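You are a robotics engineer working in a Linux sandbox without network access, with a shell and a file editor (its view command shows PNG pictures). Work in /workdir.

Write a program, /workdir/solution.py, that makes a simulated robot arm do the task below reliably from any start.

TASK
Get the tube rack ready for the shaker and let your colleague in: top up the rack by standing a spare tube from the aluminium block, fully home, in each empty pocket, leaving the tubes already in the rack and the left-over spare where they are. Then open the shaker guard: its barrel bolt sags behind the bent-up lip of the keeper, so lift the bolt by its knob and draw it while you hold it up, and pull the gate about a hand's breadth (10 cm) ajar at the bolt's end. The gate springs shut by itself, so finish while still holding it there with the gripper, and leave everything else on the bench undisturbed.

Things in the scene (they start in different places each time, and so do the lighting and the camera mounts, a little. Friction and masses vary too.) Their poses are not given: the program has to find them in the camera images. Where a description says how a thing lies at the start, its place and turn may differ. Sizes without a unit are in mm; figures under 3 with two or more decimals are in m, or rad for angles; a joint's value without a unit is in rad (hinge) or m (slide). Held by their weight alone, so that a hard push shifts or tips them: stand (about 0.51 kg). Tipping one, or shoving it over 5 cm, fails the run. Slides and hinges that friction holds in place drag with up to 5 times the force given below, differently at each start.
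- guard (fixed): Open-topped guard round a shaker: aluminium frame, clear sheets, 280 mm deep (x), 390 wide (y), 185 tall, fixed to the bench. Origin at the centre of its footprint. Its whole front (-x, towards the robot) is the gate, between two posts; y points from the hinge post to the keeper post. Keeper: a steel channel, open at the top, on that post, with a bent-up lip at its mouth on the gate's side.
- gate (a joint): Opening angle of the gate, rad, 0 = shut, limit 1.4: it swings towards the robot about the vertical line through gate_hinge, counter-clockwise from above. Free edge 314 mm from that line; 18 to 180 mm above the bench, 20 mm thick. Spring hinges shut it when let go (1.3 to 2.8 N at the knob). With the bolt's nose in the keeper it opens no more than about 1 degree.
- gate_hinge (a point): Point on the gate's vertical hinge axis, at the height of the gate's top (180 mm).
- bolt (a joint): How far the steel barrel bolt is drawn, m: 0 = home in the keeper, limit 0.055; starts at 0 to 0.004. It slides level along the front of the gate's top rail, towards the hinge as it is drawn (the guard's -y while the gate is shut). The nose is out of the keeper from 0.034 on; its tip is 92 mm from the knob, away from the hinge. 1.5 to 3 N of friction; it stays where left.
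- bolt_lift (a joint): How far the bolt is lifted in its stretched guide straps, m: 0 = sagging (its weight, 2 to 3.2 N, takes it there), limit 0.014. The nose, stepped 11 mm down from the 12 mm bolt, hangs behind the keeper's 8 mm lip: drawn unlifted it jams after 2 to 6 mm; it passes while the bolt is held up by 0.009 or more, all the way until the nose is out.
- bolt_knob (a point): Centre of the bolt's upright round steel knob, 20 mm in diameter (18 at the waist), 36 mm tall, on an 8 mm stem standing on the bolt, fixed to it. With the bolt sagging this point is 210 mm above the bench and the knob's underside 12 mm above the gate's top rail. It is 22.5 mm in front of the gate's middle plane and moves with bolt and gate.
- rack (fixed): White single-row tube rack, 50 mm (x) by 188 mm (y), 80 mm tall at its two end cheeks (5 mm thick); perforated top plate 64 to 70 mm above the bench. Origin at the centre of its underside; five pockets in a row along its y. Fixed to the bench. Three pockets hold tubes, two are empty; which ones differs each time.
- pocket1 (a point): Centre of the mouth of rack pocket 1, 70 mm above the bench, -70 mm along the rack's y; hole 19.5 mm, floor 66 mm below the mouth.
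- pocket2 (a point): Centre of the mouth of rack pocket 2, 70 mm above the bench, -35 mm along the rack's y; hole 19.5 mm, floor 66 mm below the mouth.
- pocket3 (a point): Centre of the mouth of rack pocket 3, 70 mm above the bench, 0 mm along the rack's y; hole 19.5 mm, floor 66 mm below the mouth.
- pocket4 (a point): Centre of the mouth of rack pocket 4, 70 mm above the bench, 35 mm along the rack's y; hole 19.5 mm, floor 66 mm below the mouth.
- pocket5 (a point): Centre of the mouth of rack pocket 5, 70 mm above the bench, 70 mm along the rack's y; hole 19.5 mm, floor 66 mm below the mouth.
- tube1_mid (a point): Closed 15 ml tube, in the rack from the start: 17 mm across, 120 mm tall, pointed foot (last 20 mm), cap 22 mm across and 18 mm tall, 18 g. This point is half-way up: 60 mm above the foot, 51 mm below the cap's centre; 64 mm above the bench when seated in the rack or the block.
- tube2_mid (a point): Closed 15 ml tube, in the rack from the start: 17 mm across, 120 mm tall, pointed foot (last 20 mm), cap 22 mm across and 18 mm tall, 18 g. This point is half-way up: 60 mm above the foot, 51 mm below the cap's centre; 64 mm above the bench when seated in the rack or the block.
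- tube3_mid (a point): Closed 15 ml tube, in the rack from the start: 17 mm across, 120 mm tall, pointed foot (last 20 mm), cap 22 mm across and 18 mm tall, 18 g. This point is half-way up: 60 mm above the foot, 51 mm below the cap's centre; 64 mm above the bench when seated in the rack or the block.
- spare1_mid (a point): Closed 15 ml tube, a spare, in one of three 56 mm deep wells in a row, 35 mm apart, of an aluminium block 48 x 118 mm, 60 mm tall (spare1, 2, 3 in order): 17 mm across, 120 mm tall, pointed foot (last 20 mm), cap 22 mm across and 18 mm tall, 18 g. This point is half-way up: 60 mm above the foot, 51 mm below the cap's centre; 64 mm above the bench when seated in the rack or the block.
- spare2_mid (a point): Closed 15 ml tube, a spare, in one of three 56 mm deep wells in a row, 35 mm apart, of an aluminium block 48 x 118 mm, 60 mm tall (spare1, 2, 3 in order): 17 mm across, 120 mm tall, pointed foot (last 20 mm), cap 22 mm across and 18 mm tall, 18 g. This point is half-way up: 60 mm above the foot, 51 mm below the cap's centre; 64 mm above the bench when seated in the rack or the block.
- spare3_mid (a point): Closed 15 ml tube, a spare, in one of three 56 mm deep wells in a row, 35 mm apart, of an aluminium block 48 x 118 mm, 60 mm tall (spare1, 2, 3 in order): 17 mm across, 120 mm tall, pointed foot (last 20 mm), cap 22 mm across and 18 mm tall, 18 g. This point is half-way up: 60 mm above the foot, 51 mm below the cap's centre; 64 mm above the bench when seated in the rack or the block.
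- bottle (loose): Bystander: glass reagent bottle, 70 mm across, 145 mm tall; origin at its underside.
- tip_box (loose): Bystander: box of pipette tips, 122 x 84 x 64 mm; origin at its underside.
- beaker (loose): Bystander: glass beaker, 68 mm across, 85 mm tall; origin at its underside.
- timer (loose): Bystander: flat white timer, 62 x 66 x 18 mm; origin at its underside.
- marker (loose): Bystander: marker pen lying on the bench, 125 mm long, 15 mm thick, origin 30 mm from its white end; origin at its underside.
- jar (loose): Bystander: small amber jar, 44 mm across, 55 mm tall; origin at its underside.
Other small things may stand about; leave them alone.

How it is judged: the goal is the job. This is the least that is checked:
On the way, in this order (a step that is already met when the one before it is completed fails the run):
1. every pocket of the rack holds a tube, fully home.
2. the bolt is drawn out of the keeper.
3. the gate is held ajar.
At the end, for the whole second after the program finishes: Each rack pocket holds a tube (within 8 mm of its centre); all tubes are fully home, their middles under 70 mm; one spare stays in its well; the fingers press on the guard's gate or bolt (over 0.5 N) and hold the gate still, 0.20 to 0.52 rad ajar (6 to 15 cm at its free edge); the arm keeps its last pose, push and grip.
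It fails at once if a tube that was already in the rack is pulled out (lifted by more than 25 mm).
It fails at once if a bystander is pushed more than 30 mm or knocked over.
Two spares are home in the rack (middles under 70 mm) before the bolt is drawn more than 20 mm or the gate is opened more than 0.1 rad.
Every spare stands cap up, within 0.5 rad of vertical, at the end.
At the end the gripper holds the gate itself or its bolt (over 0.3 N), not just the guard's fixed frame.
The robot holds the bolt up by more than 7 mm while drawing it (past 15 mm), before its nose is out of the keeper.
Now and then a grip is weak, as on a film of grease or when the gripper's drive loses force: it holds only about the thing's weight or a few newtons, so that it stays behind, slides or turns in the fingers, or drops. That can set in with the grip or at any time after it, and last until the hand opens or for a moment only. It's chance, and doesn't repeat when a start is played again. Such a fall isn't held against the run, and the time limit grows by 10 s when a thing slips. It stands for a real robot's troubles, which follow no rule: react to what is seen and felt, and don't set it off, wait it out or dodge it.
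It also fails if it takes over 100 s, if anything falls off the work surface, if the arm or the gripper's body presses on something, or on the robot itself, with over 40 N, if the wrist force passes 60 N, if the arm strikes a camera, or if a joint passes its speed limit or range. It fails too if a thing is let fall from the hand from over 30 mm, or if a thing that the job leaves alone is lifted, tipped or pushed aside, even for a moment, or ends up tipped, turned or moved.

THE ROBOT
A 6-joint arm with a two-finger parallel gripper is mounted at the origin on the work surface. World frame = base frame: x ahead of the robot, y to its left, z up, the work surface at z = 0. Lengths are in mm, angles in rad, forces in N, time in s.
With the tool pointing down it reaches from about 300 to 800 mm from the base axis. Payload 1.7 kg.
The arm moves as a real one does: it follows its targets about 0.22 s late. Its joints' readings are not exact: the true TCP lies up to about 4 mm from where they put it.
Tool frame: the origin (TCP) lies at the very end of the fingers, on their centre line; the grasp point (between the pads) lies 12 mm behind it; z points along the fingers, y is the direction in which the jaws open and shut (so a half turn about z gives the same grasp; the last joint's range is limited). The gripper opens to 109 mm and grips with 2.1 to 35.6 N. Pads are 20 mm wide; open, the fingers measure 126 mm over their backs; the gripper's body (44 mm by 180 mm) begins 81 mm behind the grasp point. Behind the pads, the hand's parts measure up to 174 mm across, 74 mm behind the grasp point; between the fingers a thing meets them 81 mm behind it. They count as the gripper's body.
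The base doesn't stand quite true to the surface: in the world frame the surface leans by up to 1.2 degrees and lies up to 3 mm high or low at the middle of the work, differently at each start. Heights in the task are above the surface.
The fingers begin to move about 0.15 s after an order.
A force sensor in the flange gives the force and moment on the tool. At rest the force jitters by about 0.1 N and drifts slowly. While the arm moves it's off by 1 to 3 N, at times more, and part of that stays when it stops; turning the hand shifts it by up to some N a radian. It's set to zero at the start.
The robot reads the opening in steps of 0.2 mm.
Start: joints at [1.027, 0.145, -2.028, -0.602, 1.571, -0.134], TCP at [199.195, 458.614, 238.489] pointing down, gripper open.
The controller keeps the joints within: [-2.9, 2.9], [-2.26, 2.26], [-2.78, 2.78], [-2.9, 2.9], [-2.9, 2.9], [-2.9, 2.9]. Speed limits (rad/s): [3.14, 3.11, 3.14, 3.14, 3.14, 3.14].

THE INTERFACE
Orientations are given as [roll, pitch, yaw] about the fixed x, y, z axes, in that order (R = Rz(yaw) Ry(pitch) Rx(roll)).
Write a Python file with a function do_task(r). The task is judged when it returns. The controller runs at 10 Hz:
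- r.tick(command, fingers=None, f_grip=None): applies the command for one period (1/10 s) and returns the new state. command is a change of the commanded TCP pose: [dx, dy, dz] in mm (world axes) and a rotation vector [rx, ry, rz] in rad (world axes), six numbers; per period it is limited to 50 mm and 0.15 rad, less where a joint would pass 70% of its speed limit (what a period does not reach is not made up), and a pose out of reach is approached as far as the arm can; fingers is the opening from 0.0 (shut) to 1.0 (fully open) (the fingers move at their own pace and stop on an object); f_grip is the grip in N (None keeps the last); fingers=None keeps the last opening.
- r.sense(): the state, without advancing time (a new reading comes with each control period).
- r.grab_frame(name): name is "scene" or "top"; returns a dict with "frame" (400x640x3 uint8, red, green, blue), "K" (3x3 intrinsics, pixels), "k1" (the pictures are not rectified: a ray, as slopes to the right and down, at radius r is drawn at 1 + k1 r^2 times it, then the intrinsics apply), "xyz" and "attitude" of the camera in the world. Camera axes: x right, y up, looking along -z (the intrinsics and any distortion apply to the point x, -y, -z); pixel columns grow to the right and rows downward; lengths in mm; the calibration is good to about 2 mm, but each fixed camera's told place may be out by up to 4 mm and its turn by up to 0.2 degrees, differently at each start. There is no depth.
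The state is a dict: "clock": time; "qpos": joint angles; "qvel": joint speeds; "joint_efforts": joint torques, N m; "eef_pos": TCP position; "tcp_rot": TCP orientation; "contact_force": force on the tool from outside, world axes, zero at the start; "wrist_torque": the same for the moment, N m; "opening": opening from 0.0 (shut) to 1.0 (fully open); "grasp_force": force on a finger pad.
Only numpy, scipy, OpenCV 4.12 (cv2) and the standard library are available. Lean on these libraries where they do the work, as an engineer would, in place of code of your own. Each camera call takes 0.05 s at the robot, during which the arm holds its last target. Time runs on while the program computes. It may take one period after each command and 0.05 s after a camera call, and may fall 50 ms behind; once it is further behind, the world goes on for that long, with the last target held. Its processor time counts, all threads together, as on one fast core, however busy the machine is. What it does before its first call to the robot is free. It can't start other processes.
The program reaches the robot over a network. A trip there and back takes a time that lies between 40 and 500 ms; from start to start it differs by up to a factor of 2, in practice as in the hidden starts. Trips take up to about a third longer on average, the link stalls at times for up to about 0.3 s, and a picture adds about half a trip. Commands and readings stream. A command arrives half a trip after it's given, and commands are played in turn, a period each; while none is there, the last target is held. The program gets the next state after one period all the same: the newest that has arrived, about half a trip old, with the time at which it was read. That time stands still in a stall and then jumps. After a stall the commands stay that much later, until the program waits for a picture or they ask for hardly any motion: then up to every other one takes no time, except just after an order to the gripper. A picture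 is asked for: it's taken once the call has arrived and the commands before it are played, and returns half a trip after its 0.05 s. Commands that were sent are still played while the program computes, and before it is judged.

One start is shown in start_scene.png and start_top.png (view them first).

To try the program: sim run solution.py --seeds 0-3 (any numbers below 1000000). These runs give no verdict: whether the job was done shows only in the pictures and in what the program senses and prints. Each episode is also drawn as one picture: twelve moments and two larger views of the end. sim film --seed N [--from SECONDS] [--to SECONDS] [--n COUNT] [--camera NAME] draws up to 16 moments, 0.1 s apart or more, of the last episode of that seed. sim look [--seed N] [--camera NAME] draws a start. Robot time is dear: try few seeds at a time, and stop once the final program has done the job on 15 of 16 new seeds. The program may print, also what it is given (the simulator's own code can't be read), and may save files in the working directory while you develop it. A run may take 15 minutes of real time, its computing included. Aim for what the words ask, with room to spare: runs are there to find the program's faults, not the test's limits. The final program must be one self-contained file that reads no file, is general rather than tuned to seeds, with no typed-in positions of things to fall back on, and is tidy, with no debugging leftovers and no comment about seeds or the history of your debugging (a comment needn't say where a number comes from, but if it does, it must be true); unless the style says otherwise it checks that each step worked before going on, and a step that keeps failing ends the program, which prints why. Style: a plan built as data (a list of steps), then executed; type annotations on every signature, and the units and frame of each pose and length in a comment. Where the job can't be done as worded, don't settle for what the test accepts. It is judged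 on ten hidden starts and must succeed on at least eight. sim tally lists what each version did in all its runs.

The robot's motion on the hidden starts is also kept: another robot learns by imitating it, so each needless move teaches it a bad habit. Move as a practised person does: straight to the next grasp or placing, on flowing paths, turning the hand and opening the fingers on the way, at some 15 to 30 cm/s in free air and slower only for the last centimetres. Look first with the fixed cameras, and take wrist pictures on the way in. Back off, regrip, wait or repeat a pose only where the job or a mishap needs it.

View /workdir/start_scene.png

View /workdir/start_top.png

```bash
cd /workdir; ls -la; sim --help; sim run --help; sim look --help; sim film --help; nproc; python3 -V
```

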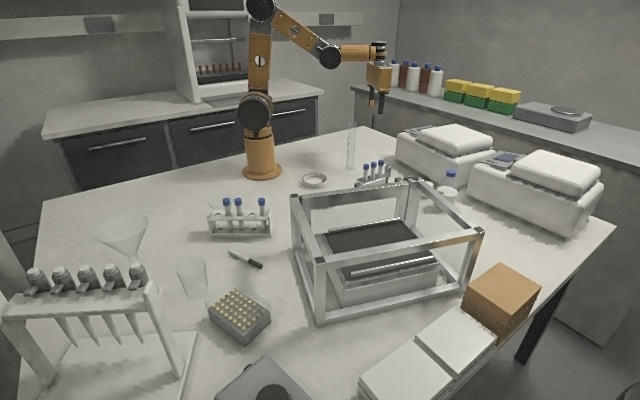

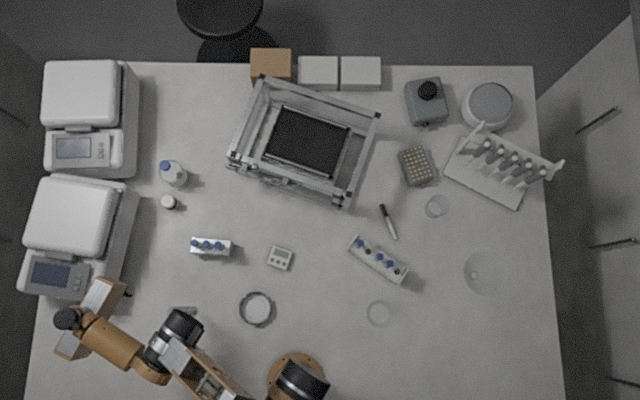

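```text
total 728
drwxr-xr-x  3 agent agent   4096 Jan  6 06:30 .
drwxr-xr-x 23 root  root    4096 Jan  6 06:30 ..
drwxr-xr-x  2 agent agent   4096 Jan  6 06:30 pics
-rw-r--r--  1 agent agent 348332 Jan  1  1970 start_scene.png
-rw-r--r--  1 agent agent 379424 Jan  1  1970 start_top.png
usage: sim [-h] {run,look,film,tally} ...

positional arguments:
  {run,look,film,tally}

options:
  -h, --help            show this help message and exit
usage: sim run [-h] [--seeds SEEDS] [--film] program

positional arguments:
  program

options:
  -h, --help     show this help message and exit
  --seeds SEEDS
  --film
usage: sim look [-h] [--seed SEED] [--camera CAMERA]

options:
  -h, --help       show this help message and exit
  --seed SEED
  --camera CAMERA
usage: sim film [-h] [--seed SEED] [--from START] [--to STOP] [--n N]
                [--camera CAMERA]

options:
  -h, --help       show this help message and exit
  --seed SEED
  --from START
  --to STOP
  --n N
  --camera CAMERA
4
Python 3.13.15
```

```bash
cd /workdir; mkdir -p data; cat > cap.py <<'E'
import numpy as np, pickle, time, os
def do_task(r):
    s=r.sense(); print(s)
    out={'s':s,'f':[]}
    for n in ['top','scene','top','scene','top','scene']:
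        f=r.grab_frame(n); out['f'].append((n,f)); print(n,r.sense()['clock'])
    for n,f in out['f'][:2]: print({k:v for k,v in f.items() if k!='frame'})
    i=len(os.listdir('data'))
    pickle.dump(out,open('data/c%d_%d.pkl'%(i,int(abs(out['f'][0][1]['xyz'][0]*1000))),'wb'))
E
sim run cap.py --seeds 0-1; ls -la data pics; sim look --seed 0 --camera top; sim tally
```

```text
seed 0: ran (2.8 s)
  peaks (forces smoothed over 0.04 s; joint_speed as a share of its limit): {'wrist_N': 0.1, 'joint_speed': 0.0}
  printed:
    {'clock': 0.0, 'qpos': array([ 1.0269855 ,  0.14559704, -2.02905481, -0.60192247,  1.57080423,
           -0.13404204]), 'qvel': array([ 6.15549550e-04,  2.68692311e-05, -7.03518883e-04,  2.54041957e-04,
           -7.33476922e-04, -9.77235009e-05]), 'joint_efforts': array([-5.29160070e-02, -1.74013455e+01,  1.70968592e+01, -3.17256128e+00,
           -7.16272034e-03,  3.54753540e-03]), 'eef_pos': array([198.97257205, 458.23504729, 237.68822982]), 'tcp_rot': array([-3.14132648e+00,  1.91465656e-03,  1.16102778e+00]), 'contact_force': array([0., 0., 0.]), 'wrist_torque': array([-4.84563439e-05, -6.81796240e-04,  4.12425636e-04]), 'grasp_force': 0.0, 'opening': 1.0003401360544217}
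    top 0.175
    scene 0.4083
    top 0.6667
    scene 0.9417
    top 1.2083
    scene 1.4333
    {'K': array([[465.8703446 ,   0.        , 313.97845579],
           [  0.        , 465.8703446 , 202.61901579],
           [  0.        ,   0.        ,   1.        ]]), 'k1': 0.0414973318963084, 'xyz': array([ 230.13255055,  -58.28652978, 1471.56055119]), 'attitude': array([ 0.22928744,  0.01323225, -1.59062236])}
    {'K': array([[320.30753705,   0.        , 321.67381324],
           [  0.        , 320.30753705, 193.22201824],
           [  0.        ,   0.        ,   1.        ]]), 'k1': -0.042161661600596666, 'xyz': array([1184.43334727, -491.14380947,  629.92450711]), 'attitude': array([ 1.01723967, -0.01166857,  0.96632892])}
seed 1: ran (2.65 s)
  peaks (forces smoothed over 0.04 s; joint_speed as a share of its limit): {'wrist_N': 0.01, 'joint_speed': 0.0}
  printed:
    {'clock': 0.0, 'qpos': array([ 1.02701178,  0.14559507, -2.02912949, -0.60194053,  1.57081439,
           -0.13399021]), 'qvel': array([-0.00047848,  0.00012133, -0.00072982, -0.00034386,  0.00097323,
            0.00052998]), 'joint_efforts': array([-2.86337593e-01, -2.38169652e+01,  1.30604277e+01, -3.18539311e+00,
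           -3.40583359e-03,  8.23737838e-03]), 'eef_pos': array([198.94564329, 458.22006638, 237.65981375]), 'tcp_rot': array([-3.14130921e+00,  1.96747788e-03,  1.16100225e+00]), 'contact_force': array([0., 0., 0.]), 'wrist_torque': array([0.00790241, 0.00526797, 0.00297771]), 'grasp_force': 0.0, 'opening': 1.0003401360544217}
    top 0.1667
    scene 0.3833
    top 0.6167
    scene 0.8333
    top 1.0583
    scene 1.2833
    {'K': array([[465.8703446 ,   0.        , 313.97845579],
           [  0.        , 465.8703446 , 202.61901579],
           [  0.        ,   0.        ,   1.        ]]), 'k1': 0.0414973318963084, 'xyz': array([ 239.34481793,  -30.44928528, 1496.56336268]), 'attitude': array([ 0.21929338,  0.00692941, -1.6064202 ])}
    {'K': array([[320.30753705,   0.        , 321.67381324],
           [  0.        , 320.30753705, 193.22201824],
           [  0.        ,   0.        ,   1.        ]]), 'k1': -0.042161661600596666, 'xyz': array([1195.91203074, -505.45382303,  585.56887217]), 'attitude': array([1.06482408, 0.00309956, 0.94002063])}
2 run
data:
total 9016
drwxr-xr-x 2 agent agent    4096 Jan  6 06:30 .
drwxr-xr-x 4 agent agent    4096 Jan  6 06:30 ..
-rw-r--r-- 1 agent agent 4610520 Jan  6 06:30 c0_239344.pkl
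-rw-r--r-- 1 agent agent 4610520 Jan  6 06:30 c1_230132.pkl

pics:
total 8
drwxr-xr-x 2 agent agent 4096 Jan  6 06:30 .
drwxr-xr-x 4 agent agent 4096 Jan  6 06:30 ..
picture: /workdir/pics/look_1.png
version 1, cap.py: 2 runs, on seeds 0-1; peak wrist force 0 N, highest fall 0 mm, largest shift of a thing to be left alone 0 mm
The program as it stands hasn't run.
```

```bash
cd /workdir; rm data/*; cat > cap.py <<'E'
import numpy as np, pickle, time, os
def do_task(r):
    out={'f':[]}
    for n in ['top','scene','top','scene']:
        f=r.grab_frame(n); out['f'].append((n,f))
    k='%d'%int(abs(out['f'][0][1]['xyz'][0]*1000))
    print(k, r.sense()['clock'])
    pickle.dump(out,open('data/k%s.pkl'%k,'wb'))
E
sim run cap.py --seeds 0-11 | tee cap.log | grep -A3 seed | grep -v peaks | grep -v printed; python3 -c "
import cv2;print(cv2.imread('pics/look_1.png').shape)"; ls pics; python3 -c "import matplotlib"
```

View /workdir/pics/look_1.png

```text
seed 0: ran (2.32 s)
    230132 0.9417
seed 1: ran (2.19 s)
    239344 0.8333
seed 2: ran (2.01 s)
    219009 0.675
seed 3: ran (2.13 s)
    207912 0.7667
seed 4: ran (2.31 s)
    232858 0.925
seed 5: ran (2.13 s)
    224054 0.7833
seed 6: ran (2.15 s)
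    272752 0.8
seed 7: ran (2.18 s)
    198079 0.825
seed 8: ran (2.33 s)
    255897 0.975
seed 9: ran (2.18 s)
    242783 0.8083
seed 10: ran (2.13 s)
    270659 0.7833
seed 11: ran (2.24 s)
    209957 0.8833
(400, 640, 3)
look_1.png
Traceback (most recent call last):
  File "<string>", line 1, in <module>
    import matplotlib
ModuleNotFoundError: No module named 'matplotlib'
```

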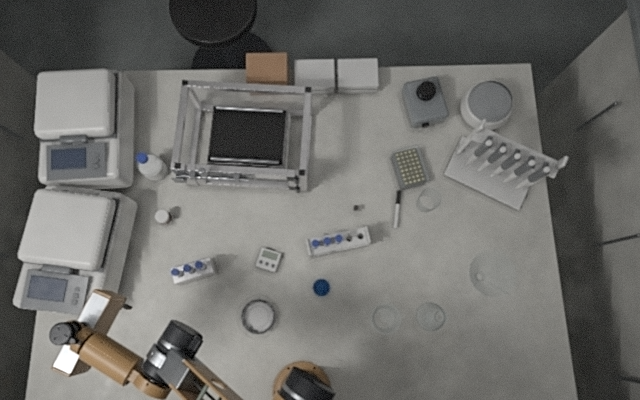

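```bash
cd /workdir; cat > dev.py <<'E'
import re,pickle,numpy as np,cv2,glob
def keys():
    d={}
    for fn in glob.glob('cap*.log'):
        for m in re.finditer(r'seed (\d+):.*?printed:\s+(\d+)',open(fn).read(),re.S): d[int(m[1])]=m[2]
    return d
def load(s):
    return pickle.load(open('data/k%s.pkl'%keys()[s],'rb'))['f']
E
python3 - <<'E'
from dev import *
for j,n in enumerate(['top','scene']):
    ims=[load(s)[j][1]['frame'][...,::-1] for s in range(12)]
    cv2.imwrite('pics/all_%s.png'%n,np.vstack([np.hstack(ims[i*3:i*3+3]) for i in range(4)]))
E
```

View /workdir/pics/all_top.png

View /workdir/pics/all_scene.png

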